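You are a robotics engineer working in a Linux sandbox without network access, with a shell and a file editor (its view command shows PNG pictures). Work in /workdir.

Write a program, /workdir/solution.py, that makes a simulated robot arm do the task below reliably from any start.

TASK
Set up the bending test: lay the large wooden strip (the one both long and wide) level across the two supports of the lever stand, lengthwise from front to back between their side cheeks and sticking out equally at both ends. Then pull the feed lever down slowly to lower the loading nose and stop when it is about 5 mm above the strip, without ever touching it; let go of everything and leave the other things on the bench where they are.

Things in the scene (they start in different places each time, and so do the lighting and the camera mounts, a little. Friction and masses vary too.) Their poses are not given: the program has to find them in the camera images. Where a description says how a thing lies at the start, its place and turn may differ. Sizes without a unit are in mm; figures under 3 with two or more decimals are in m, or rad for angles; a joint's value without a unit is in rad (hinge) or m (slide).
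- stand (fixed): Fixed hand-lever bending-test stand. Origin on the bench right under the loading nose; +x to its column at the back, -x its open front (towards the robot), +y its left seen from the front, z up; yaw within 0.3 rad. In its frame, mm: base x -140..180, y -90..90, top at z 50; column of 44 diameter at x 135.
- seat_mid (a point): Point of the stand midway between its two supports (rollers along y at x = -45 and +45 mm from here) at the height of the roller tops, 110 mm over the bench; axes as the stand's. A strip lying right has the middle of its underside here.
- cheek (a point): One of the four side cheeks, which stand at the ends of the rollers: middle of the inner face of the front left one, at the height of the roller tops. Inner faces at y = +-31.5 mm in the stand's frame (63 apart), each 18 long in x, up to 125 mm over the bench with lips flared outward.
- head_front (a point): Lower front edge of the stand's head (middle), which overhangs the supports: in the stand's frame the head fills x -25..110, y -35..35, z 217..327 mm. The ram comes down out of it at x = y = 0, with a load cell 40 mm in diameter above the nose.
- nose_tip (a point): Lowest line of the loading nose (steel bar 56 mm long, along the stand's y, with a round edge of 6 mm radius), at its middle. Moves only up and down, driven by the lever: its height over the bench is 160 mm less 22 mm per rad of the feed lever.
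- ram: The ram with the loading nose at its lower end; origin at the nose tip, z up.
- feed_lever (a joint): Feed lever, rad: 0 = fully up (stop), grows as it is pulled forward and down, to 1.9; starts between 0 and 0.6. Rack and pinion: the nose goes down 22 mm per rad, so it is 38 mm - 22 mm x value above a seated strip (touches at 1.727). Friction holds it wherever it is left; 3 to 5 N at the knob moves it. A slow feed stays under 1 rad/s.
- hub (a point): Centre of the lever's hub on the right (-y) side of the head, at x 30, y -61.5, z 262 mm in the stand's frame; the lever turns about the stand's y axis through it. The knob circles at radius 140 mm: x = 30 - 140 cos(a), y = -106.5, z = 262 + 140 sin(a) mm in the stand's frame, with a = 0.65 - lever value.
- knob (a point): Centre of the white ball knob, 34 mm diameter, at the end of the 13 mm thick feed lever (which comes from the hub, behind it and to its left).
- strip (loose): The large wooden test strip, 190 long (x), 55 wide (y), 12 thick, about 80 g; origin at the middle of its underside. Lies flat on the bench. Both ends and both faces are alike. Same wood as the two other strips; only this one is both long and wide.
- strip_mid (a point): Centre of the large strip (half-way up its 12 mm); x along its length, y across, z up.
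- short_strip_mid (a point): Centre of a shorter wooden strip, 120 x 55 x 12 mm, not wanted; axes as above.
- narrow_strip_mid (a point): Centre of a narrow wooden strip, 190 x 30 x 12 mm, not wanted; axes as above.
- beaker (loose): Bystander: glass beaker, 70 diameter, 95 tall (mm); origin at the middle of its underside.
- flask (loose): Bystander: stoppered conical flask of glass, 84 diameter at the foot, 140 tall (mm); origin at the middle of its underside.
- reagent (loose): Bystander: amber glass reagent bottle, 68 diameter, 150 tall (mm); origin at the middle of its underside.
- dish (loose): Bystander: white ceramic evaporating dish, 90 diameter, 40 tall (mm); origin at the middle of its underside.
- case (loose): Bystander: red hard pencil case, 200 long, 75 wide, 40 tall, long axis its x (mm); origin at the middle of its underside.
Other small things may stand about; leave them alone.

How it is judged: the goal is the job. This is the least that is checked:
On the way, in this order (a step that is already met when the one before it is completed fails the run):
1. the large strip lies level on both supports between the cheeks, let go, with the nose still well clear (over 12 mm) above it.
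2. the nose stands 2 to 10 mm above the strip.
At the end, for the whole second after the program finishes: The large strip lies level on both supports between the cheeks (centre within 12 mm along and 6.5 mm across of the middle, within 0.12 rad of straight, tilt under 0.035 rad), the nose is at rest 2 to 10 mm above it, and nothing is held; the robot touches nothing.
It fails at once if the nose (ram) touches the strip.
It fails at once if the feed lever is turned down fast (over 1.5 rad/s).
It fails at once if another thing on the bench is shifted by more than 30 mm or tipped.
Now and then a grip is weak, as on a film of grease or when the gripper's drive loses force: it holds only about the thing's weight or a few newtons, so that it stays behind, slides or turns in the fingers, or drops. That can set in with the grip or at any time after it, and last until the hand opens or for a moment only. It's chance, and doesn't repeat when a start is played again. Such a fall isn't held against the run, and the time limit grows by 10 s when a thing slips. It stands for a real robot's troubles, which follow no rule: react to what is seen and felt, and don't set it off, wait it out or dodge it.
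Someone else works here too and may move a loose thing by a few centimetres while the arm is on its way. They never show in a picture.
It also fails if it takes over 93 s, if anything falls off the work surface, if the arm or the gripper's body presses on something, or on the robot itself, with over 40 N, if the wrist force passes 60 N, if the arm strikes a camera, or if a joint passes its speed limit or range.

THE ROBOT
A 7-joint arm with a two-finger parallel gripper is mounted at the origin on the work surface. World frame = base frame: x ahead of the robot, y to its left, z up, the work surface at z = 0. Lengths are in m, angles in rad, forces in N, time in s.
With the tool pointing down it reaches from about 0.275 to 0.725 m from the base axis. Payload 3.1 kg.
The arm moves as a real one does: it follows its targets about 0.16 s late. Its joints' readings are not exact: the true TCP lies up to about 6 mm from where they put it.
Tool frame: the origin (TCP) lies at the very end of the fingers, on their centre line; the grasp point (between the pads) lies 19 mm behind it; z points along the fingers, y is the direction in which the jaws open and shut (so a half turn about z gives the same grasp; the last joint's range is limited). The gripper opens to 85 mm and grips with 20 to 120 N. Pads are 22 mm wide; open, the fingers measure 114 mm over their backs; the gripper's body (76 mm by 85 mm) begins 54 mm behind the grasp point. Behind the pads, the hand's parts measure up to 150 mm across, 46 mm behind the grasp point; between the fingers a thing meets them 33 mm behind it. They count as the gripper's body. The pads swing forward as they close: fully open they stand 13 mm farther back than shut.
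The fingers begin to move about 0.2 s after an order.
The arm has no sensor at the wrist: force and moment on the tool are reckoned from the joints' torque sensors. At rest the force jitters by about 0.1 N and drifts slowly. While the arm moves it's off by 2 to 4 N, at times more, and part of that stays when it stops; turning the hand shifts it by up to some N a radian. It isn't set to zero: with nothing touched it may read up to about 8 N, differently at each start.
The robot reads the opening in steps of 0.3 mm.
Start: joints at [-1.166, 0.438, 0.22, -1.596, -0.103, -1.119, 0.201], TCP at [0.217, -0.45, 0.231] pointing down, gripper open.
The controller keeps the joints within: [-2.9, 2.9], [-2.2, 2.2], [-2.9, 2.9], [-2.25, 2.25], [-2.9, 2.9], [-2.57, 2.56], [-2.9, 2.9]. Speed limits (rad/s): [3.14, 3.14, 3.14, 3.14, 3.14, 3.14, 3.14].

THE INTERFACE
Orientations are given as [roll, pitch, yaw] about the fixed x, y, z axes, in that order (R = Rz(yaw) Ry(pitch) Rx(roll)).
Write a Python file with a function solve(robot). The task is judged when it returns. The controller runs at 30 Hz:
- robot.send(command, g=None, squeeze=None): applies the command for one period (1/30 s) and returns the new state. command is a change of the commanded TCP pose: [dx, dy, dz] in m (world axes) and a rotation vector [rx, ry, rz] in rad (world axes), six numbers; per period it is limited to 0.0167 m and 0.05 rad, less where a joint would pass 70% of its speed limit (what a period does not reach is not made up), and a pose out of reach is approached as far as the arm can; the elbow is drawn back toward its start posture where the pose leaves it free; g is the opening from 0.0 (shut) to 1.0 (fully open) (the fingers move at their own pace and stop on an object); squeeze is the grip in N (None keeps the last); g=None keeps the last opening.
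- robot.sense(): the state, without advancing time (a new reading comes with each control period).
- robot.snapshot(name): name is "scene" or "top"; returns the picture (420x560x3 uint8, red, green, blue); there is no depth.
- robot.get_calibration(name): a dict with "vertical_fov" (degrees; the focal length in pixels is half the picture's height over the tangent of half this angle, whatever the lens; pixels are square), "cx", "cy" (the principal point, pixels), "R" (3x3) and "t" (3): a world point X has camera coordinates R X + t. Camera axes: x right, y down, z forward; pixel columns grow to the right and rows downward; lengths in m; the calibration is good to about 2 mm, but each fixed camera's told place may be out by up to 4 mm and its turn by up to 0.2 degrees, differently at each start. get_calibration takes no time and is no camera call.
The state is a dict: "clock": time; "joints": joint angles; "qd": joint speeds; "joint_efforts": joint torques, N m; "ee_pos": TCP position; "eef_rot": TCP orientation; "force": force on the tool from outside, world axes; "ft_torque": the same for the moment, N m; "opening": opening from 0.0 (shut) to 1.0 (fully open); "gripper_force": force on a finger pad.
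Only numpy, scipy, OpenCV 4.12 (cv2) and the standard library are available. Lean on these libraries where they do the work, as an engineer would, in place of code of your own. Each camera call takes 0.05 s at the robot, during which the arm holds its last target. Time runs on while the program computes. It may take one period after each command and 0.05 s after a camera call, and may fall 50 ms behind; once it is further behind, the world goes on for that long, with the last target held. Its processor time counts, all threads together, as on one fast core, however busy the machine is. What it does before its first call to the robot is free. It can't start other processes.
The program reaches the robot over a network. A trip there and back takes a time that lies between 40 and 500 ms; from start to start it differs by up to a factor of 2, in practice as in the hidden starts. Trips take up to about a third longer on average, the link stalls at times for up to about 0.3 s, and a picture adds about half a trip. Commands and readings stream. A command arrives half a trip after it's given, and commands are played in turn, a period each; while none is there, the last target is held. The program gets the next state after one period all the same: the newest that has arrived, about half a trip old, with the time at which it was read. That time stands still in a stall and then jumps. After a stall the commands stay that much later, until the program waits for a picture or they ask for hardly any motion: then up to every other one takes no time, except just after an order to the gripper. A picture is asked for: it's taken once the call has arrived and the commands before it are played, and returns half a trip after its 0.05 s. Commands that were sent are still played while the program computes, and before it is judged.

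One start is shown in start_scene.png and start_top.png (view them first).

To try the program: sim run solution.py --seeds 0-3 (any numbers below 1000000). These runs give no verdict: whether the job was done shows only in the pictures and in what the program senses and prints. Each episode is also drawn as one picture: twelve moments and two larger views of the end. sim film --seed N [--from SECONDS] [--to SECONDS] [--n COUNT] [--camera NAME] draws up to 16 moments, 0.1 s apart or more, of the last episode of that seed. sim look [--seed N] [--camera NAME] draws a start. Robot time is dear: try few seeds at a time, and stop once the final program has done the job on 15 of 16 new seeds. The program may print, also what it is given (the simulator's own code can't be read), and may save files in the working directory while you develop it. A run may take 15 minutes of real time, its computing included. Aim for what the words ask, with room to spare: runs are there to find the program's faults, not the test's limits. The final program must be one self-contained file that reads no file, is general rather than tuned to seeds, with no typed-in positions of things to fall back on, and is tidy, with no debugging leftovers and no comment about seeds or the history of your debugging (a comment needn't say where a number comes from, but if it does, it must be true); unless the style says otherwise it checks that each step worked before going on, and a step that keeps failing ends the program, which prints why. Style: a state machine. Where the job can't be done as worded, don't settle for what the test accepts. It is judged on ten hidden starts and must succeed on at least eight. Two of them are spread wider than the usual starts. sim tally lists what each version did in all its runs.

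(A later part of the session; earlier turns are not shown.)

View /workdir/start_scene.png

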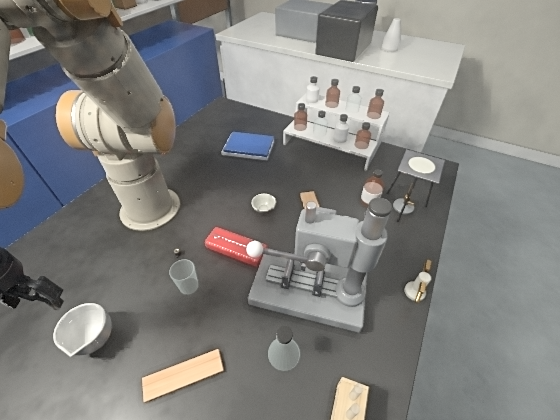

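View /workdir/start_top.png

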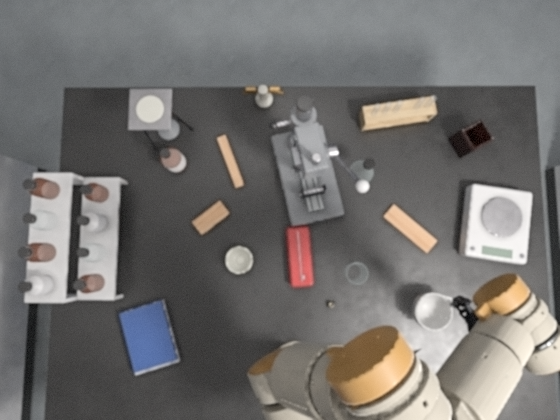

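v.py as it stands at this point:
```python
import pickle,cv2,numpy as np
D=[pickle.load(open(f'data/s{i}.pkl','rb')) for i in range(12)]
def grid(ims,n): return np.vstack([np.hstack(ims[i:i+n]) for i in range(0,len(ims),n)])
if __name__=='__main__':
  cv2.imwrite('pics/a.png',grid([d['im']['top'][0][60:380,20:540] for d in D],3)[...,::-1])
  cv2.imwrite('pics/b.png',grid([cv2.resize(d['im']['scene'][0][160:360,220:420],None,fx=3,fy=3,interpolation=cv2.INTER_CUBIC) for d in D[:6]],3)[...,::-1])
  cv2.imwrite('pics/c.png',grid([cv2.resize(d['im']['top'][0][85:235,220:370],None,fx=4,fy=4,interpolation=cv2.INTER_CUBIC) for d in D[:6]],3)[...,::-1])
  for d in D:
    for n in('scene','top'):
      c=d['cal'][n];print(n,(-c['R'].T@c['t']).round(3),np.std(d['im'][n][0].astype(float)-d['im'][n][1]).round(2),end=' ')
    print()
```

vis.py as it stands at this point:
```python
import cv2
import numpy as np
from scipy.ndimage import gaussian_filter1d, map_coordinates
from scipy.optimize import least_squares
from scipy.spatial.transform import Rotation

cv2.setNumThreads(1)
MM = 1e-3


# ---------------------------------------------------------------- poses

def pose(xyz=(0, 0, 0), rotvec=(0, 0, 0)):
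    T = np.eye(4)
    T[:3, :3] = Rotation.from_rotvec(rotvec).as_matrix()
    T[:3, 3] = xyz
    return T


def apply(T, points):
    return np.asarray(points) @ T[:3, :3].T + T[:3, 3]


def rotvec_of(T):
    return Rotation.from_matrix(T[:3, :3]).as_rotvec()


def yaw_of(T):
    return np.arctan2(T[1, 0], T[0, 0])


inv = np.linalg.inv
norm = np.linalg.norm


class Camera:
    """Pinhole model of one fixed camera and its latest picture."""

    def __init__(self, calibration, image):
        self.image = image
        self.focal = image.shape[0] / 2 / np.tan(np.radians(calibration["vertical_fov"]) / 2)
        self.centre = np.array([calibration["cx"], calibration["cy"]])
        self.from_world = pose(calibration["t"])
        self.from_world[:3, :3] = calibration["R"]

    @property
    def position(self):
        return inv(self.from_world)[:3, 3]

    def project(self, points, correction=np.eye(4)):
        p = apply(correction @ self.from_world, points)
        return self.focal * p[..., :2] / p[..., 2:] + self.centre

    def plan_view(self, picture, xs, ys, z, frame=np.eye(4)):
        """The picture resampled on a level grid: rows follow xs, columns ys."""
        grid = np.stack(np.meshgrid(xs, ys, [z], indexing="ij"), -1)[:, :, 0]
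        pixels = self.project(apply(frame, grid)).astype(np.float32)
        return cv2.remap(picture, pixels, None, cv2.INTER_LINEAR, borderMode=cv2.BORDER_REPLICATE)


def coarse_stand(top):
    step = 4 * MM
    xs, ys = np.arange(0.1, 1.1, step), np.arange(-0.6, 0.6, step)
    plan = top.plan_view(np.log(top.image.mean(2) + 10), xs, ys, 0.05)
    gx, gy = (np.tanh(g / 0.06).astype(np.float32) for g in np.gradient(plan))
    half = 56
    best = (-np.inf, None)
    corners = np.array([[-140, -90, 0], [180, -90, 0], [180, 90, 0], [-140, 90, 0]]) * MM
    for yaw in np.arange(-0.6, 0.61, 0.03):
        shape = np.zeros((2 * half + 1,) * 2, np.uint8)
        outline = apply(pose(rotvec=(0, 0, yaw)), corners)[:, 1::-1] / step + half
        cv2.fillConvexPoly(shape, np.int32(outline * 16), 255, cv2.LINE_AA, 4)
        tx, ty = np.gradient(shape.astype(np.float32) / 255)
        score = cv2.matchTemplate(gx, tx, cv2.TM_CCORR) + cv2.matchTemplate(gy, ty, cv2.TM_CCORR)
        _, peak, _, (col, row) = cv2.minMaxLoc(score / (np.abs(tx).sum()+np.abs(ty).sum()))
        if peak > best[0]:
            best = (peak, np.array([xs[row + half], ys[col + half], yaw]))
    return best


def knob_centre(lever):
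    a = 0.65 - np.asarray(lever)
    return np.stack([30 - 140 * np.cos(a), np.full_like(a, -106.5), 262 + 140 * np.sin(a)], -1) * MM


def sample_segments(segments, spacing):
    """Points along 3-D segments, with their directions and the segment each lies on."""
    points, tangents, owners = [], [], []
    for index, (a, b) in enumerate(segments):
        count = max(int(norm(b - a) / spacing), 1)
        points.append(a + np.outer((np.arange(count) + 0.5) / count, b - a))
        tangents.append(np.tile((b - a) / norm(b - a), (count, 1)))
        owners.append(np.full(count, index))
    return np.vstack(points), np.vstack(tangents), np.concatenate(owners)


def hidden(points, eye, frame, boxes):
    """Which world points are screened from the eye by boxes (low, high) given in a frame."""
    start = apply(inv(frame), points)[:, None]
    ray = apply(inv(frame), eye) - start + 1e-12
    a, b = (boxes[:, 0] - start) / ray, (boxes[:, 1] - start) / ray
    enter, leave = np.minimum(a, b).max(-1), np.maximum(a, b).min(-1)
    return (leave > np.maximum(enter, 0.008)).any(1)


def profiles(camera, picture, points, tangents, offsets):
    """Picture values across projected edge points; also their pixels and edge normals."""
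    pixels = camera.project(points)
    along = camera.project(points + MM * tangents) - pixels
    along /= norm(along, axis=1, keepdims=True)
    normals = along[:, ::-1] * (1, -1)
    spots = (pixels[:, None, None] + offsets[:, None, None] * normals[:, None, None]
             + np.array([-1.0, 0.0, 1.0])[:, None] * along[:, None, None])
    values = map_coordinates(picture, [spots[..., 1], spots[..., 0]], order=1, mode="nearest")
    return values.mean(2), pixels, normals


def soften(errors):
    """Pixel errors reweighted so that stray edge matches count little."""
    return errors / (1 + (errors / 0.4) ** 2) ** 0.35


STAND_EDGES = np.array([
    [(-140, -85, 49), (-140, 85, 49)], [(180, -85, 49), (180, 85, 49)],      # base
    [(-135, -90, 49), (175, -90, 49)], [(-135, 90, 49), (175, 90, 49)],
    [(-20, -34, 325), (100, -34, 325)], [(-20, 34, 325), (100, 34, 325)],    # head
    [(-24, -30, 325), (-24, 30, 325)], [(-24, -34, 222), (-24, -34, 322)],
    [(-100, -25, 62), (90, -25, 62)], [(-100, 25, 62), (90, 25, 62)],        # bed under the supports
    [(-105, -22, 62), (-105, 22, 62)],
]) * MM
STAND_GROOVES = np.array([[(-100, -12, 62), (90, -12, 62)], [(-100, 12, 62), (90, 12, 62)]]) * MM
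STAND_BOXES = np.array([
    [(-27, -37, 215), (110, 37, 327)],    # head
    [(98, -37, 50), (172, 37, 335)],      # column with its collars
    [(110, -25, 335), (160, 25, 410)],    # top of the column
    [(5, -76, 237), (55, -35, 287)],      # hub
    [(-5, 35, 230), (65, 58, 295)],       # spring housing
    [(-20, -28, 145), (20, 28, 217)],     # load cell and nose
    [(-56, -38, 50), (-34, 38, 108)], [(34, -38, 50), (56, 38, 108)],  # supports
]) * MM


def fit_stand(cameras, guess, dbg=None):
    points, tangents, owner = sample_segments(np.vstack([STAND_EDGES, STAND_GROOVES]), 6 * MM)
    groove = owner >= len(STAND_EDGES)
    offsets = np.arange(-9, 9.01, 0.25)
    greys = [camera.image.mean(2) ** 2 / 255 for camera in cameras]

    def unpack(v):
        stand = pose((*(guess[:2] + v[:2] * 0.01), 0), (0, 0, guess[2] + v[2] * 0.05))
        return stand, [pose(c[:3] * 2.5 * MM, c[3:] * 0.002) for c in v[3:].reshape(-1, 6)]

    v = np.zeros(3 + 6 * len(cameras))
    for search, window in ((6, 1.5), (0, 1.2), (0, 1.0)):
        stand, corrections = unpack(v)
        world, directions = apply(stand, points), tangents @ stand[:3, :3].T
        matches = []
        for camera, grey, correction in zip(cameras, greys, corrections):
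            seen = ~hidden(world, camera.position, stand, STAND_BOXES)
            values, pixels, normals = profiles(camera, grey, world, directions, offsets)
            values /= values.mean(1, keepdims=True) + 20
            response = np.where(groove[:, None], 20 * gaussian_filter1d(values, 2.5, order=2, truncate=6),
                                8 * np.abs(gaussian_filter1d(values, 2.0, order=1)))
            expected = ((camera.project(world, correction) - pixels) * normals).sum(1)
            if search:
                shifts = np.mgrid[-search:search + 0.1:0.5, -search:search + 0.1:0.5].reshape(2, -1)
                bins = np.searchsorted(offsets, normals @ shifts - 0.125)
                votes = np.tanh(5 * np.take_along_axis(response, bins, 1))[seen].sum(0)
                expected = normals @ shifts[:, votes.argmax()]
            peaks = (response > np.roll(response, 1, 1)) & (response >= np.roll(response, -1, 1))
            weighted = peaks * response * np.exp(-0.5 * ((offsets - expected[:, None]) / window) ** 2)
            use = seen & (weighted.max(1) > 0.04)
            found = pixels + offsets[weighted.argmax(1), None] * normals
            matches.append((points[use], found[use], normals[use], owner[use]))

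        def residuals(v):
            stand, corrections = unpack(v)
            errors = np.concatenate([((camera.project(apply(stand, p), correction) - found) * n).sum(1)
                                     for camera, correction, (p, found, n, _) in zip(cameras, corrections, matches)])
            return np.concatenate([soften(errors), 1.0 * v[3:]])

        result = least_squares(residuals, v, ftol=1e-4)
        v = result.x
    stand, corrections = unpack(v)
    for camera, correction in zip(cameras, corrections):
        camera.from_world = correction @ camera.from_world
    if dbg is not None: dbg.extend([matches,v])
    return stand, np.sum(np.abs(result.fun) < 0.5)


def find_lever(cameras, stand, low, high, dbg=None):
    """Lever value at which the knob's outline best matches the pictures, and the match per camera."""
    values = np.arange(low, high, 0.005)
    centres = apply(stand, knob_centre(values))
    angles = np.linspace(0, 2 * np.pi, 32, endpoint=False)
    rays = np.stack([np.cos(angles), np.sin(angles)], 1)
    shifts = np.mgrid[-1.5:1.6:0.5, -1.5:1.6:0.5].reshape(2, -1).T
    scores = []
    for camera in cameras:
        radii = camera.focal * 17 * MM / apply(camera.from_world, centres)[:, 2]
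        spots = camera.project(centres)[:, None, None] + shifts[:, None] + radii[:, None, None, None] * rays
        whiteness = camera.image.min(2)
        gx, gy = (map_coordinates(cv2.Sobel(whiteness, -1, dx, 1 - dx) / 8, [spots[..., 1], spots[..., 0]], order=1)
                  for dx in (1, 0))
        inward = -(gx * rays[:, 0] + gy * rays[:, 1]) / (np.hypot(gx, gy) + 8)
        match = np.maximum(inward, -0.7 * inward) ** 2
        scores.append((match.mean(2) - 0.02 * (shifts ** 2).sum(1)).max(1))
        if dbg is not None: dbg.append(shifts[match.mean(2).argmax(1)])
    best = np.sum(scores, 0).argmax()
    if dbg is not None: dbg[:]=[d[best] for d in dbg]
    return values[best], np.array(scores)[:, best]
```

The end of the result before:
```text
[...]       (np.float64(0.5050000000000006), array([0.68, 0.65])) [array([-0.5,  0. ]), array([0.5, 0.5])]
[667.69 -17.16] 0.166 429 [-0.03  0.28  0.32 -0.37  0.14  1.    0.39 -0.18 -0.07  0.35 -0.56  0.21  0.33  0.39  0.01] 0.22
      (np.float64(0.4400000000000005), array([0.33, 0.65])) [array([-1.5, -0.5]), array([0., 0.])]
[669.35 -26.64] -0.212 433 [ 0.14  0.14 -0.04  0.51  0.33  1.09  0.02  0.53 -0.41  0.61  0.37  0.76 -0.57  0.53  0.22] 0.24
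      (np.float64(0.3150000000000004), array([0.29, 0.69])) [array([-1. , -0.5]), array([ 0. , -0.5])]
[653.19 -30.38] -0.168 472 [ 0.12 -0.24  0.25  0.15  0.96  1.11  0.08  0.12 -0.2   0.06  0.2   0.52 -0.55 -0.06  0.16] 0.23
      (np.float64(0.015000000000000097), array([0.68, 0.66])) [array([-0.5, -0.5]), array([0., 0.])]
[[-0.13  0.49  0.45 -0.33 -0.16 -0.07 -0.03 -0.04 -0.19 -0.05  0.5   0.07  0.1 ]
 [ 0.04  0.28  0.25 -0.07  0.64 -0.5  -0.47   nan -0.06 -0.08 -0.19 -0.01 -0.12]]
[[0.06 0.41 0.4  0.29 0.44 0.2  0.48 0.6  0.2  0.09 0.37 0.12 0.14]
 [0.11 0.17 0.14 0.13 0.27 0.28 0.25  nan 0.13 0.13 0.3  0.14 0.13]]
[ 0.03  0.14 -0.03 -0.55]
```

```bash
cd /workdir; sed -i 's/camera.image.mean(2) \*\* 2 \/ 255 for/camera.image.mean(2) for/' vis.py
cat > probe.py <<'E'
import numpy as np,pickle
from scipy.spatial.transform import Rotation as Ro
def solve(robot):
    L=[]
    def snd(c,**k):
        s=robot.send(c,**k);L.append((np.array(c),s));return s
    def tool(yaw,t): return Ro.from_euler('z',yaw)*Ro.from_euler('y',-t)*Ro.from_euler('x',np.pi)
    def go(p,R,T):
        s=robot.sense();d=np.r_[np.array(p)-s['ee_pos'],(R*Ro.from_euler('xyz',s['eef_rot']).inv()).as_rotvec()]
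        u=np.linspace(0,1,int(T*30));u=u*u*(3-2*u)
        for k in np.diff(u): snd(d*k)
        for i in range(20): s=snd(np.zeros(6))
        print(round(s['clock'],2),((s['ee_pos']-p)*1000).round(1),(R*Ro.from_euler('xyz',s['eef_rot']).inv()).as_rotvec().round(4),s['joints'].round(2),s['force'].round(1),s['ft_torque'].round(2))
        return s
    go([.42,-.28,.23],tool(0,.45),2)
    s=go([.40,-.28,.01],tool(0,.45),1.5)
    f=s['force'][2]
    for i in range(90):
        s=snd([0,0,-.0004,0,0,0]);print(i,round(s['clock'],2),(s['ee_pos']*1000).round(1),s['force'].round(1))
        if s['force'][2]-f>8:break
    for i in range(15):
        s=snd(np.zeros(6));print(i,(s['ee_pos']*1000).round(1),s['force'].round(1))
    go([.42,-.28,.2],tool(0,.45),1.5)
    go([.44,.02,.16],tool(-.29,.45),2)
    im=[robot.snapshot(n) for n in('scene','top')]
    pickle.dump((L,im),open('data/probe.pkl','wb'))
E
sim run probe.py --seeds 0
cat > kin.py <<'E'
import numpy as np,pickle,itertools,cv2
from scipy.spatial.transform import Rotation as Ro
L,im=pickle.load(open('data/probe.pkl','rb'))
cv2.imwrite('pics/a.png',cv2.resize(np.hstack(im),None,fx=1.7,fy=1.7)[...,::-1])
Q=np.array([s['joints'] for c,s in L]);P=np.array([s['ee_pos'] for c,s in L]);E=Ro.from_euler('xyz',[s['eef_rot'] for c,s in L])
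for sg in itertools.product([1,-1],repeat=5):
    sg=(1,1)+sg
    R=Ro.identity(len(Q));Rs=[]
    for i,a in enumerate('zyzyzyz'):
        R=R*Ro.from_euler(a,Q[:,i]*sg[i]);Rs.append(R.as_matrix())
    dv=(R.inv()*E);sp=(dv*dv[0].inv()).magnitude().max()
    if sp<.05:
        A=np.stack([np.tile([0,0,1.],(len(Q),1)),Rs[1][:,:,2],Rs[3][:,:,2],Rs[5][:,:,2],Rs[2][:,:,0],Rs[3][:,:,0]],-1).reshape(-1,6)
        x=np.linalg.lstsq(A,P.ravel())[0];print(sg,sp,dv[0].as_rotvec(),x.round(4),abs(A@x-P.ravel()).max())
E
python kin.py
```

View /workdir/pics/a.png

```text
seed 0: stopped at 6.61 s: the force at the wrist passed 60 N (6.61 s)
  peaks (forces smoothed over 0.04 s; joint_speed as a share of its limit): {'wrist_N': 60.8, 'joint_speed': 0.27}
  printed:
    2.61 [ 1.6 -4.6  5.8] [0.003  0.0153 0.0021] [-0.97  0.21  0.33 -1.96  0.36 -0.63 -0.91] [-1.7  2.4 -8.4] [-0.03  1.42  0.3 ]
    4.74 [-0.3  0.6 -0.1] [-0.0022 -0.0017 -0.0009] [-1.1   0.69  0.47 -2.15  0.55 -0.03 -1.32] [-1.5  1.6 -6.2] [-0.03  1.18  0.21]
    0 4.77 [ 399.7 -279.4    9.9] [-1.5  1.6 -6.4]
    1 4.8 [ 399.6 -279.4    9.9] [-1.3  1.7 -6.3]
    2 4.84 [ 399.6 -279.4    9.9] [-1.4  1.8 -6.1]
    3 4.88 [ 399.6 -279.4    9.9] [-1.4  1.5 -6.2]
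    4 4.89 [ 399.6 -279.4    9.8] [-1.4  1.7 -6.4]
    5 4.94 [ 399.7 -279.6    9.9] [-1.5  1.8 -6.3]
    6 4.97 [ 399.7 -279.7    9.8] [-1.5  1.7 -6.2]
    7 5.0 [ 399.8 -279.8    9.6] [-1.6  1.5 -6.1]
    8 5.04 [ 399.8 -279.8    9.2] [-1.5  1.3 -6. ]
    9 5.08 [ 399.8 -279.7    8.7] [-1.4  1.3 -6. ]
    10 5.11 [ 399.7 -279.5    8.2] [-1.7  1.3 -5.9]
    11 5.14 [ 399.6 -279.5    7.7] [-1.6  1.2 -6.4]
    12 5.17 [ 399.6 -279.4    7.2] [-2.   1.1 -5.9]
    13 5.2 [ 399.6 -279.3    6.9] [-2.1  1.1 -6.1]
    14 5.23 [ 399.5 -279.3    6.4] [-1.8  1.  -5.5]
    15 5.28 [ 399.5 -279.3    5.9] [-2.   0.9 -5.8]
    16 5.3 [ 399.5 -279.3    5.6] [-1.6  1.3 -6. ]
    17 5.33 [ 399.5 -279.2    5.2] [-1.9  1.1 -6. ]
    18 5.38 [ 399.5 -279.3    4.7] [-1.8  1.4 -5.8]
    19 5.41 [ 399.5 -279.2    4.2] [-1.8  1.3 -5.7]
    20 5.44 [ 399.5 -279.2    3.9] [-2.   0.9 -5.5]
    21 5.47 [ 399.5 -279.2    3.4] [-1.9  1.  -5.8]
    22 5.5 [ 399.5 -279.2    3.1] [-1.9  0.9 -6.1]
    23 5.54 [ 399.5 -279.2    2.6] [-1.6  0.7 -6.2]
    24 5.58 [ 399.5 -279.2    2.2] [-1.6  1.  -6.2]
    25 5.61 [ 399.5 -279.2    1.8] [-1.8  1.1 -5.7]
    26 5.64 [ 399.5 -279.2    1.4] [-1.9  1.  -6. ]
    27 5.66 [ 399.5 -279.2    1.2] [-1.6  0.9 -6. ]
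    28 5.7 [ 399.5 -279.1    0.7] [-2.   0.8 -6.1]
    29 5.74 [ 3.995e+02 -2.791e+02  2.000e-01] [-1.4  0.8 -5.7]
    30 5.76 [ 399.5 -279.2    0. ] [-1.6  0.9 -6. ]
    31 5.81 [ 399.5 -279.1   -0.6] [-1.7  1.4 -6.1]
    32 5.83 [ 399.5 -279.1   -0.9] [-1.8  1.1 -6.1]
    33 5.87 [ 399.5 -279.1   -1.3] [-1.5  1.1 -5.8]
    34 5.9 [ 399.5 -279.1   -1.7] [-1.6  0.9 -5.9]
    35 5.94 [ 399.5 -279.1   -2.2] [-1.5  0.8 -6.2]
    36 5.97 [ 399.5 -279.1   -2.6] [-1.6  0.9 -5.8]
    37 6.01 [ 399.5 -279.1   -3. ] [-1.8  1.2 -6.4]
    38 6.04 [ 399.4 -279.1   -3.4] [-1.8  1.1 -6.3]
    39 6.08 [ 399.4 -279.1   -3.8] [-1.8  1.2 -6.4]
    40 6.1 [ 399.4 -279.1   -4.1] [-1.8  1.7 -6.6]
    41 6.14 [ 399.4 -279.2   -4.6] [-1.7  1.4 -6.7]
    42 6.17 [ 399.5 -279.2   -5. ] [-1.6  1.5 -6.8]
    43 6.21 [ 399.5 -279.2   -5.4] [-1.5  1.2 -6.9]
    44 6.24 [ 399.5 -279.2   -5.8] [-1.7  1.5 -7. ]
    45 6.28 [ 399.5 -279.2   -6.2] [-1.5  1.4 -6.8]
    46 6.3 [ 399.4 -279.2   -6.5] [-1.6  1.4 -6.9]
    47 6.33 [ 399.5 -279.2   -6.9] [-1.4  1.5 -6.8]
    48 6.37 [ 399.5 -279.2   -7.2] [-2.8  2.6 -0.5]
    49 6.41 [ 399.5 -279.3   -7.5] [-4.8  4.7  8.1]
    0 [ 399.5 -279.3   -7.7] [-7.1  5.7 15.3]
    1 [ 399.6 -279.3   -7.8] [-9.5  7.7 25. ]
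    2 [ 399.6 -279.3   -7.9] [-11.5   9.2  33.4]
    3 [ 399.6 -279.3   -8.1] [-14.7  11.1  45.2]
    4 [ 399.6 -279.3   -8.1] [-16.2  11.9  50.6]
seed 0 drawn, picture: /workdir/pics/film_13_0.png
1 run
Traceback (most recent call last):
  File "/workdir/kin.py", line 3, in <module>
    L,im=pickle.load(open('data/probe.pkl','rb'))
                     ~~~~^^^^^^^^^^^^^^^^^^^^^^^
FileNotFoundError: [Errno 2] No such file or directory: 'data/probe.pkl'
```

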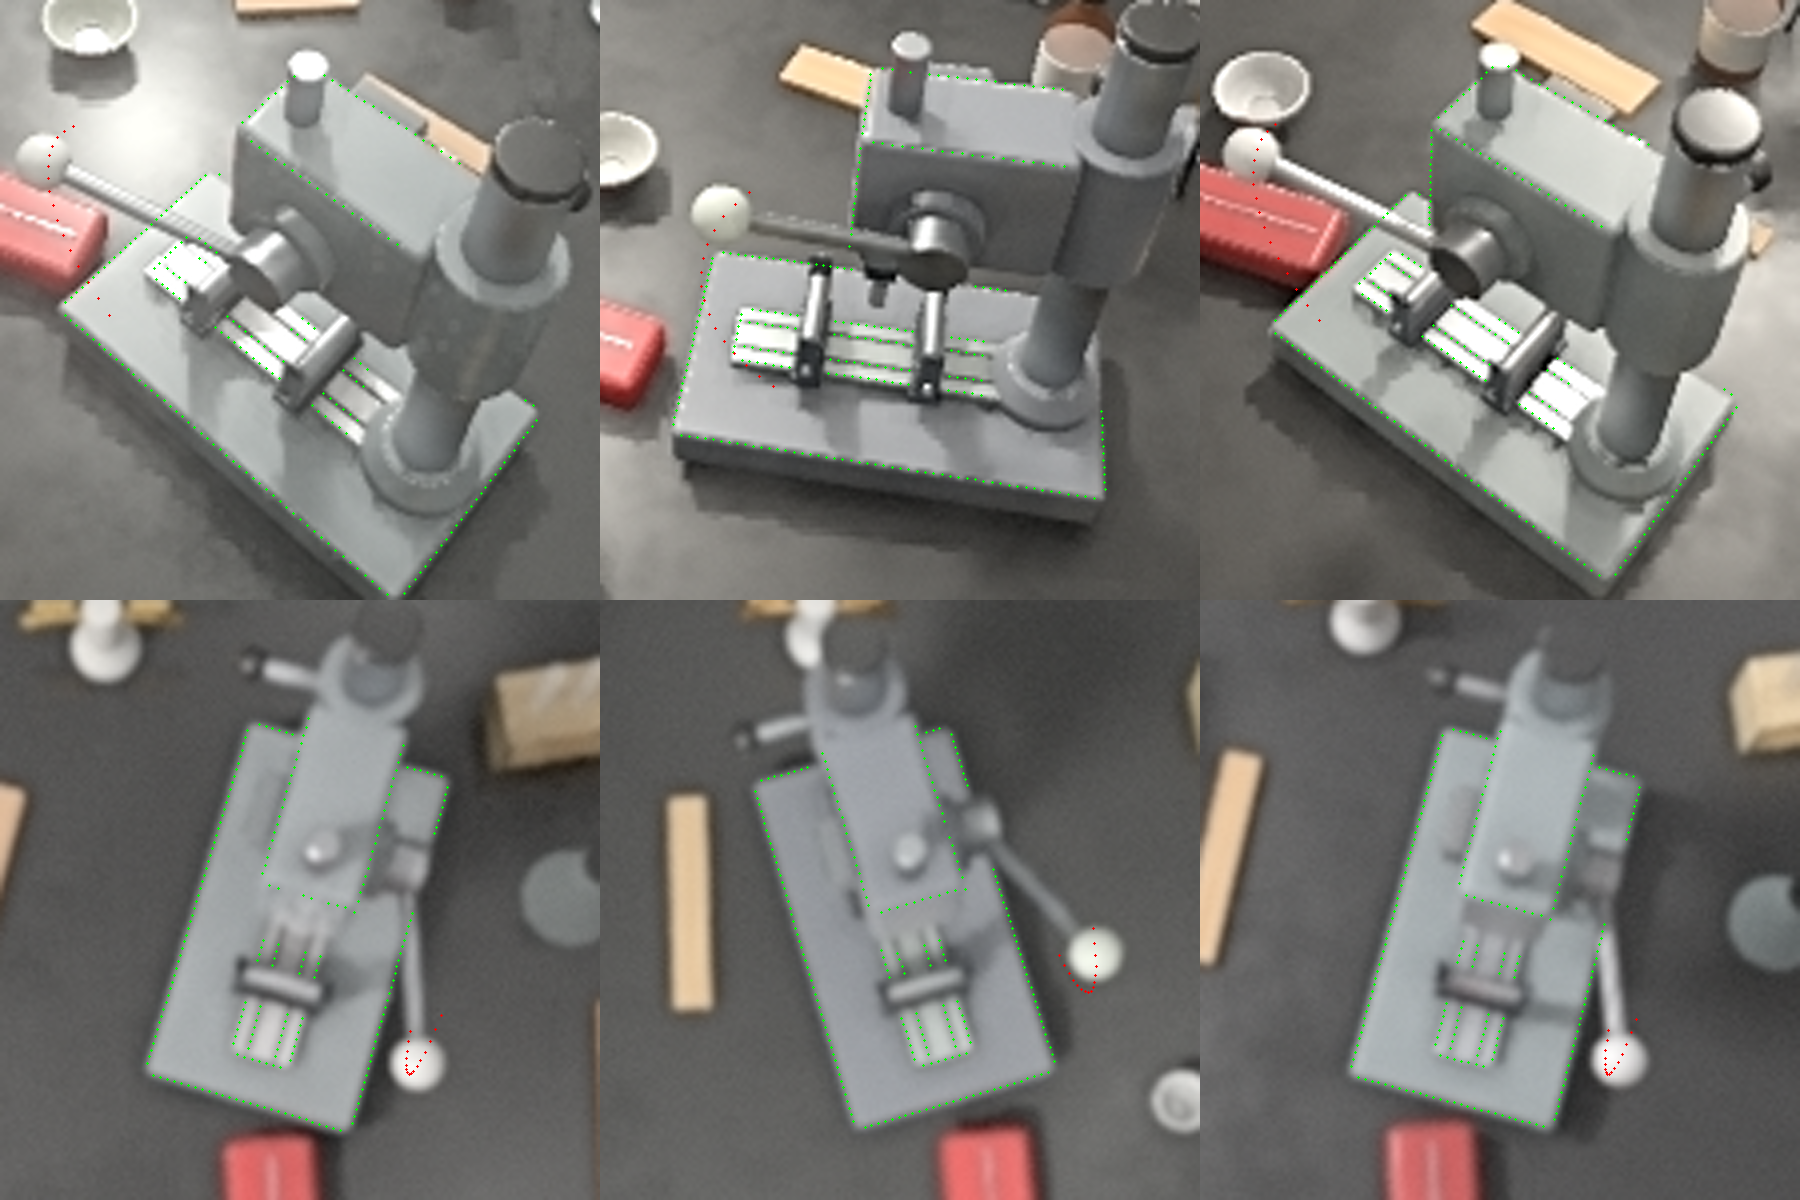

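```bash
cd /workdir; python - <<'E'
s=open('probe.py').read()
s=s.replace("-.28,.01]","-.28,-.003]").replace("-.0004","-.00013").replace("f>8:break","f>3:snd([0,0,.004,0,0,0]);break")
open('probe.py','w').write(s)
E
sim run probe.py --seeds 0 | awk 'NR<6||NR>36'; python kin.py
```

View /workdir/pics/a.png

```text
seed 0: ran (12.94 s)
  peaks (forces smoothed over 0.04 s; joint_speed as a share of its limit): {'wrist_N': 12.21, 'joint_speed': 0.57}
  printed:
    2.61 [ 1.6 -4.6  5.8] [0.003  0.0153 0.0021] [-0.97  0.21  0.33 -1.96  0.36 -0.63 -0.91] [-1.7  2.4 -8.4] [-0.03  1.42  0.3 ]
    4.74 [-0.3  0.7 -0.2] [-0.0028 -0.0018  0.0001] [-1.11  0.72  0.48 -2.15  0.55  0.   -1.33] [-1.7  1.7 -6.6] [-0.05  1.22  0.22]
    31 5.81 [ 399.5 -279.3   -6.6] [-1.9  1.5 -6.6]
    32 5.83 [ 399.5 -279.3   -6.7] [-1.9  1.2 -6.6]
    33 5.87 [ 399.5 -279.3   -6.8] [-1.8  1.3 -6.3]
    34 5.9 [ 399.6 -279.3   -7. ] [-2.   1.2 -5.5]
    35 5.94 [ 399.6 -279.3   -7.1] [-2.5  1.6 -3.7]
    36 5.97 [ 399.6 -279.3   -7.2] [-2.9  2.  -1.7]
    0 [ 399.6 -279.4   -7.3] [-3.9  2.9  2.3]
    1 [ 399.6 -279.4   -7.4] [-4.6  3.4  4.5]
    2 [ 399.6 -279.4   -7.4] [-4.8  4.   5.8]
    3 [ 399.6 -279.4   -7.4] [-4.6  3.9  5. ]
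    4 [ 399.6 -279.4   -7.4] [-4.8  3.6  4.7]
    5 [ 399.6 -279.4   -7.4] [-4.7  3.7  4.4]
    6 [ 399.6 -279.4   -7.3] [-4.   3.9  0.6]
    7 [ 399.6 -279.3   -7.1] [-3.7  2.3 -2.7]
    8 [ 399.6 -279.3   -7. ] [-3.5  1.8 -4.5]
    9 [ 399.6 -279.3   -7. ] [-2.5  1.4 -5.7]
    10 [ 399.6 -279.2   -6.9] [-2.   0.9 -6.7]
    11 [ 399.7 -278.8   -6.6] [-1.7  1.5 -7. ]
    12 [ 399.7 -278.6   -6.4] [-1.8  1.7 -6.9]
    13 [ 399.6 -278.9   -6.1] [-1.9  1.6 -6.6]
    14 [ 399.4 -279.3   -5.7] [-1.8  1.4 -6.6]
    8.63 [-0.  -0.4  2.8] [0.003  0.0005 0.0006] [-0.86  0.29  0.21 -1.96  0.4  -0.56 -0.97] [-1.6  1.7 -6.2] [-0.01  1.15  0.23]
    11.28 [-0.   0.4 -1.2] [-0.0034  0.0001  0.0008] [ 0.85  0.61 -0.6  -2.09  0.33 -0.17  0.38] [-1.8  2.2 -5.9] [0.33 1.18 0.25]
seed 0 drawn, picture: /workdir/pics/film_14_0.png
1 run
(1, 1, 1, -1, 1, -1, 1) 1.1895246450402974e-15 [4.90420403e-16 7.62876183e-16 3.14120121e+00] [ 0.2335  0.2769  0.2581  0.1437  0.1423 -0.055 ] 0.09808881146758626
```

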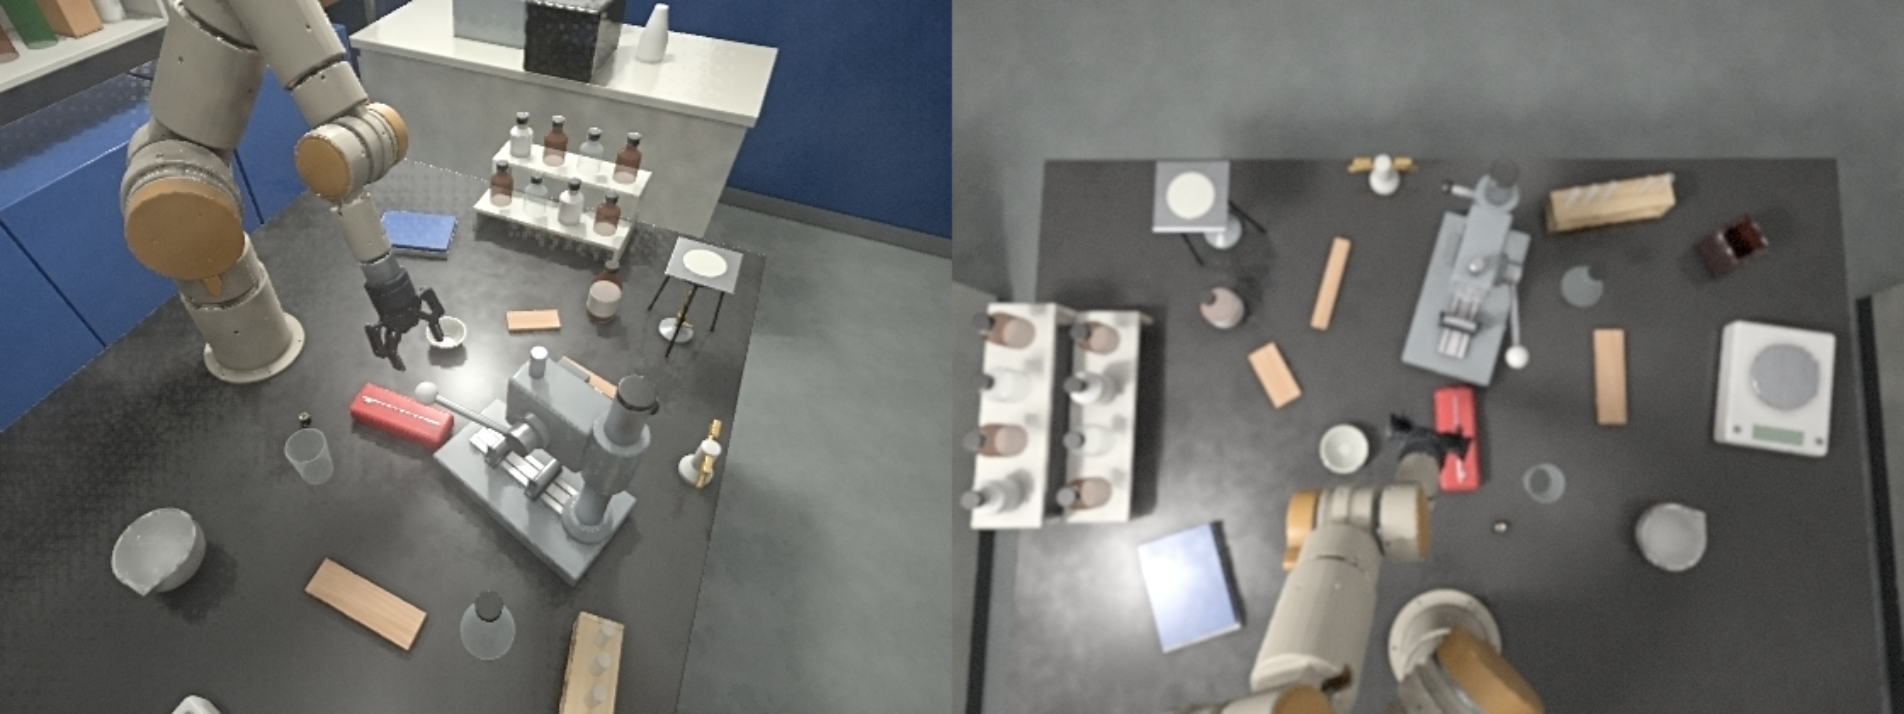

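```bash
cd /workdir; cat > kin.py <<'E'
import numpy as np,pickle
from scipy.spatial.transform import Rotation as Ro
np.set_printoptions(linewidth=200,suppress=True,precision=4)
L,im=pickle.load(open('data/probe.pkl','rb'))
Q=np.array([s['joints'] for c,s in L]);P=np.array([s['ee_pos'] for c,s in L])
sg=(1, 1, 1, -1, 1, -1, 1)
R=Ro.identity(len(Q));Rs=[]
for i,a in enumerate('zyzyzyz'):
    R=R*Ro.from_euler(a,Q[:,i]*sg[i]);Rs.append(R.as_matrix())
A=np.stack([np.tile([0,0,1.],(len(Q),1))]+[Rs[i][:,:,k] for i in(1,3,5) for k in(0,1,2)]+[Rs[i][:,:,0] for i in (0,2,4)],-1).reshape(-1,13)
x=np.linalg.lstsq(A,P.ravel())[0];print(x,abs(A@x-P.ravel()).max())
c=np.cumsum([c[:3] for c,s in L],0)+[.217,-.45,.231]
for i in list(range(0,len(L),6)): print(i,round(L[i][1]['clock'],2),(c[i]*1e3).round(1),((P[i]-c[i])*1e3).round(1),Q[i].round(2),L[i][1]['force'].round(1),L[i][1]['ft_torque'].round(2))
E
python kin.py
```

```text
[ 0.366   0.      0.1194  0.4167  0.     -0.0993  0.3268 -0.     -0.074   0.3603 -0.     -0.      0.    ] 5.523359547510154e-15
0 0.0 [ 217.2 -449.9  231. ] [-1.4  3.2 -5.2] [-1.17  0.45  0.22 -1.6  -0.1  -1.12  0.2 ] [ 2.3  2.6 -4.3] [ 0.4  -0.19  0.09]
6 0.2 [ 224.9 -443.5  231.2] [-9.4 -3.2 -5.3] [-1.17  0.45  0.22 -1.6  -0.1  -1.12  0.2 ] [ 1.6  2.2 -4.4] [ 0.35 -0.13  0.09]
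12 0.4 [ 242.4 -429.3  231.5] [-21.  -15.2  -2.5] [-1.16  0.42  0.22 -1.62 -0.09 -1.09  0.17] [ 1.5  1.1 -4. ] [ 0.17 -0.06  0.05]
18 0.6 [ 266.9 -409.3  232. ] [-29.5 -24.1  -0.7] [-1.14  0.39  0.23 -1.67 -0.08 -1.05  0.11] [ 1.2  1.5 -5.6] [0.28 0.15 0.09]
24 0.8 [ 295.9 -385.6  232.6] [-35.8 -29.   -0.6] [-1.12  0.34  0.25 -1.74 -0.04 -0.98  0.02] [ 0.4  3.6 -5. ] [0.58 0.29 0.21]
30 1.0 [ 326.9 -360.3  233.3] [-39.8 -32.3  -0.3] [-1.1   0.3   0.27 -1.81 -0.   -0.9  -0.11] [ 0.8  2.8 -5.6] [0.45 0.37 0.18]
36 1.21 [ 357.2 -335.6  233.9] [-38.5 -31.2  -0.1] [-1.07  0.25  0.29 -1.88  0.06 -0.81 -0.27] [ 0.2  2.7 -5.5] [0.39 0.58 0.2 ]
42 1.4 [ 384.3 -313.5  234.5] [-36.4 -29.4   0.1] [-1.05  0.22  0.32 -1.93  0.13 -0.75 -0.43] [-1.   3.5 -6.4] [0.42 0.96 0.3 ]
48 1.6 [ 405.6 -296.1  234.9] [-29.7 -23.8   0.3] [-1.04  0.2   0.35 -1.96  0.21 -0.69 -0.6 ] [-1.5  3.1 -6.4] [0.27 1.07 0.29]
54 1.81 [ 418.5 -285.6  235.2] [-18.9 -15.    0.5] [-1.03  0.2   0.37 -1.98  0.28 -0.65 -0.75] [-0.7  1.8 -7. ] [-0.01  1.1   0.17]
60 2.0 [ 421.2 -283.4  235.2] [-7.  -5.5  1.4] [-1.02  0.2   0.38 -1.98  0.32 -0.63 -0.85] [-0.7  2.4 -7.5] [0.04 1.19 0.26]
66 2.2 [ 421.2 -283.4  235.2] [-0.9  1.2  2. ] [-1.    0.2   0.37 -1.98  0.34 -0.63 -0.89] [-1.4  2.8 -7.9] [0.01 1.33 0.3 ]
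72 2.4 [ 421.2 -283.4  235.2] [-0.5 -0.2  0.7] [-0.99  0.21  0.35 -1.97  0.35 -0.63 -0.9 ] [-2.1  2.7 -8.4] [-0.02  1.47  0.32]
78 2.61 [ 421.2 -283.4  235.2] [ 0.4 -1.2  0.6] [-0.97  0.21  0.33 -1.96  0.36 -0.63 -0.91] [-1.7  2.4 -8.4] [-0.03  1.42  0.3 ]
84 2.81 [ 420.1 -283.2  223.1] [ 1.3 -1.1 12.5] [-0.96  0.22  0.32 -1.96  0.36 -0.63 -0.91] [-1.9  2.4 -8.2] [-0.06  1.44  0.3 ]
90 3.01 [ 417.3 -282.5  191.6] [ 5.5 -2.7 37.9] [-0.95  0.23  0.31 -1.96  0.37 -0.62 -0.93] [-0.8  1.7 -6.5] [-0.06  1.26  0.26]
96 3.21 [ 413.3 -281.7  148. ] [ 6.1 -2.1 52.6] [-0.95  0.28  0.3  -1.99  0.39 -0.54 -0.98] [-1.2  0.9 -6.9] [-0.2   1.2   0.13]
102 3.4 [ 408.9 -280.8   99.6] [ 7.3 -1.7 61.9] [-0.95  0.35  0.3  -2.04  0.44 -0.44 -1.05] [-3.1  1.2 -5.6] [-0.09  1.36  0.25]
108 3.61 [ 404.8 -279.9   53.6] [ 7.8 -0.8 58. ] [-0.98  0.45  0.34 -2.08  0.49 -0.31 -1.15] [-3.1  1.3 -7.4] [-0.16  1.48  0.25]
114 3.81 [ 401.5 -279.2   17.2] [ 6.5 -0.7 46.9] [-1.02  0.56  0.39 -2.12  0.53 -0.18 -1.24] [-2.4  0.6 -7.1] [-0.21  1.3   0.16]
120 4.01 [ 399.7 -278.8   -2.1] [ 4.2 -0.2 26.7] [-1.07  0.65  0.44 -2.14  0.55 -0.08 -1.3 ] [-2.8  2.1 -6.3] [0.03 1.34 0.32]
126 4.2 [ 399.6 -278.8   -3.6] [1.8 0.5 4.6] [-1.1   0.71  0.47 -2.15  0.55 -0.02 -1.33] [-1.9  2.3 -6.4] [0.1  1.22 0.3 ]
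132 4.41 [ 399.6 -278.8   -3.6] [ 0.6 -0.3  0.5] [-1.11  0.72  0.48 -2.15  0.55 -0.   -1.33] [-1.5  1.7 -6.8] [-0.06  1.25  0.24]
138 4.6 [ 399.6 -278.8   -3.6] [ 0.3 -0.5  0.4] [-1.11  0.72  0.48 -2.15  0.55  0.   -1.33] [-1.4  1.8 -6.6] [-0.04  1.21  0.22]
144 4.8 [ 399.6 -278.8   -3.8] [-0.  -0.5  0.6] [-1.11  0.72  0.48 -2.15  0.55  0.   -1.33] [-1.5  1.7 -6.7] [-0.05  1.23  0.23]
150 5.0 [ 399.6 -278.8   -4.6] [ 0.  -0.7  1.4] [-1.11  0.72  0.48 -2.15  0.55  0.   -1.33] [-1.9  1.7 -6.8] [-0.07  1.26  0.23]
156 5.2 [ 399.6 -278.8   -5.4] [ 0.  -0.6  1.5] [-1.11  0.73  0.49 -2.15  0.55  0.   -1.34] [-2.2  1.4 -6.6] [-0.1   1.26  0.21]
162 5.41 [ 399.6 -278.8   -6.2] [-0.1 -0.6  1.2] [-1.11  0.73  0.49 -2.15  0.55  0.01 -1.34] [-1.9  1.4 -6.2] [-0.09  1.24  0.21]
168 5.61 [ 399.6 -278.8   -7. ] [-0.  -0.5  1.1] [-1.11  0.73  0.49 -2.15  0.55  0.01 -1.34] [-1.9  1.2 -6.2] [-0.11  1.25  0.2 ]
174 5.81 [ 399.6 -278.8   -7.7] [-0.1 -0.5  1.1] [-1.11  0.73  0.49 -2.15  0.55  0.01 -1.34] [-1.9  1.5 -6.6] [-0.11  1.26  0.2 ]
180 6.01 [ 399.6 -278.8   -4.4] [ 0.  -0.6 -2.8] [-1.11  0.74  0.49 -2.15  0.55  0.01 -1.34] [-3.5  2.6  0.2] [-0.15  1.    0.23]
186 6.21 [ 399.6 -278.8   -4.4] [ 0.  -0.6 -3. ] [-1.11  0.74  0.49 -2.15  0.55  0.01 -1.34] [-4.7  3.7  4.4] [-0.16  0.87  0.27]
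192 6.41 [ 399.6 -278.8   -4.4] [ 0.1  0.  -2.2] [-1.11  0.73  0.49 -2.15  0.55  0.01 -1.34] [-1.7  1.5 -7. ] [-0.12  1.25  0.2 ]
198 6.6 [ 399.9 -278.8   -1.7] [-0.8 -1.2 -3.3] [-1.11  0.73  0.49 -2.15  0.55  0.01 -1.34] [-1.8  1.3 -6.7] [-0.1   1.26  0.22]
204 6.81 [ 401.8 -278.9   17.9] [ -3.4  -0.6 -19.8] [-1.11  0.72  0.48 -2.15  0.55 -0.01 -1.33] [-2.5  1.5 -7.8] [-0.07  1.41  0.28]
210 7.0 [ 405.1 -279.    51. ] [ -6.7   2.2 -35.9] [-1.08  0.67  0.46 -2.15  0.55 -0.05 -1.31] [-3.3  2.5 -7.7] [-0.05  1.49  0.32]
216 7.2 [ 409.2 -279.1   91.5] [ -6.8   2.2 -44.4] [-1.04  0.59  0.41 -2.13  0.55 -0.14 -1.26] [-2.   3.1 -6.9] [0.13 1.26 0.34]
222 7.41 [ 413.3 -279.2  132.9] [ -6.5   2.2 -44.5] [-0.98  0.5   0.34 -2.1   0.52 -0.25 -1.19] [-1.8  0.7 -6.9] [-0.22  1.24  0.15]
228 7.6 [ 416.9 -279.4  169.2] [ -5.9   2.5 -41. ] [-0.93  0.42  0.29 -2.06  0.48 -0.36 -1.11] [-0.5  1.9 -6.9] [-0.04  1.07  0.19]
234 7.81 [ 419.4 -279.4  194. ] [ -4.5   2.6 -27.5] [-0.89  0.35  0.25 -2.02  0.44 -0.47 -1.03] [-0.9  2.2 -6.9] [0.01 1.13 0.24]
240 8.0 [ 420.1 -279.5  201.4] [-2.8  2.5 -9.9] [-0.88  0.3   0.23 -1.99  0.41 -0.53 -0.99] [-1.8  1.8 -5.9] [-0.05  1.17  0.22]
246 8.21 [ 420.1 -279.5  201.4] [-0.7  0.6 -0.5] [-0.87  0.29  0.22 -1.97  0.4  -0.56 -0.97] [-1.2  1.9 -5.9] [-0.    1.11  0.23]
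252 8.4 [ 420.1 -279.5  201.4] [-0.6 -0.1  0.5] [-0.87  0.29  0.22 -1.97  0.4  -0.56 -0.97] [-1.7  1.7 -6. ] [0.01 1.15 0.24]
258 8.61 [ 420.1 -279.5  201.4] [-0.2 -0.8  1.4] [-0.86  0.29  0.22 -1.96  0.4  -0.56 -0.97] [-1.6  1.7 -5.9] [-0.    1.12  0.23]
264 8.8 [ 420.6 -273.4  200.5] [-0.6 -7.3  2.3] [-0.86  0.3   0.21 -1.96  0.4  -0.57 -0.97] [-1.4  1.7 -5.8] [-0.    1.12  0.22]
270 9.01 [ 422.  -252.   197.4] [ -0.3 -23.    3.5] [-0.84  0.3   0.2  -1.97  0.4  -0.56 -0.96] [-2.2  0.  -5.1] [-0.19  1.2   0.15]
276 9.2 [ 424.2 -219.   192.7] [ -2.6 -35.    3.3] [-0.78  0.28  0.19 -2.01  0.4  -0.51 -0.9 ] [-2.3  0.1 -5.5] [-0.17  1.19  0.14]
282 9.41 [ 426.9 -178.1  186.9] [ -2.5 -42.5   4.9] [-0.65  0.26  0.15 -2.08  0.38 -0.43 -0.77] [-2.3  1.1 -6.4] [-0.08  1.3   0.21]
288 9.6 [ 429.9 -133.1  180.5] [ -3.3 -49.1   6. ] [-0.48  0.24  0.09 -2.15  0.33 -0.34 -0.59] [-2.2  2.1 -6.3] [-0.01  1.3   0.2 ]
294 9.81 [432.9 -87.8 174. ] [ -2.6 -60.   10.8] [-0.24  0.25 -0.03 -2.18  0.27 -0.26 -0.37] [-1.5 -0.6 -5.5] [-0.17  1.09  0.03]
300 10.0 [435.7 -45.9 168.1] [ -3.4 -57.5   9.6] [ 0.09  0.32 -0.21 -2.19  0.21 -0.19 -0.13] [-1.6 -0.2 -5.4] [-0.15  1.24  0.08]
306 10.21 [438.  -11.3 163.1] [ -6.  -46.6   5.8] [ 0.42  0.42 -0.4  -2.18  0.22 -0.15  0.08] [-1.5  1.6 -6.5] [0.13 1.2  0.18]
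312 10.41 [439.6  12.2 159.8] [ -4.2 -32.7   4.1] [ 0.64  0.51 -0.51 -2.14  0.27 -0.15  0.23] [-1.6  2.2 -6. ] [0.27 1.14 0.23]
318 10.61 [440.2  20.9 158.5] [ -1.4 -13.7   2.2] [ 0.78  0.57 -0.57 -2.11  0.31 -0.16  0.32] [-1.2  2.4 -6. ] [0.33 1.09 0.25]
324 10.81 [440.2  20.9 158.5] [-0.5 -0.   0.2] [ 0.84  0.61 -0.6  -2.09  0.32 -0.17  0.36] [-1.4  2.6 -5.2] [0.36 1.09 0.25]
330 11.01 [440.2  20.9 158.5] [-0.3 -0.4  0.4] [ 0.85  0.61 -0.6  -2.09  0.33 -0.17  0.37] [-1.3  2.2 -5.6] [0.34 1.11 0.25]
336 11.21 [440.2  20.9 158.5] [-0.2 -0.5  0.3] [ 0.85  0.61 -0.6  -2.09  0.33 -0.17  0.38] [-1.4  2.3 -5.8] [0.34 1.14 0.25]
```

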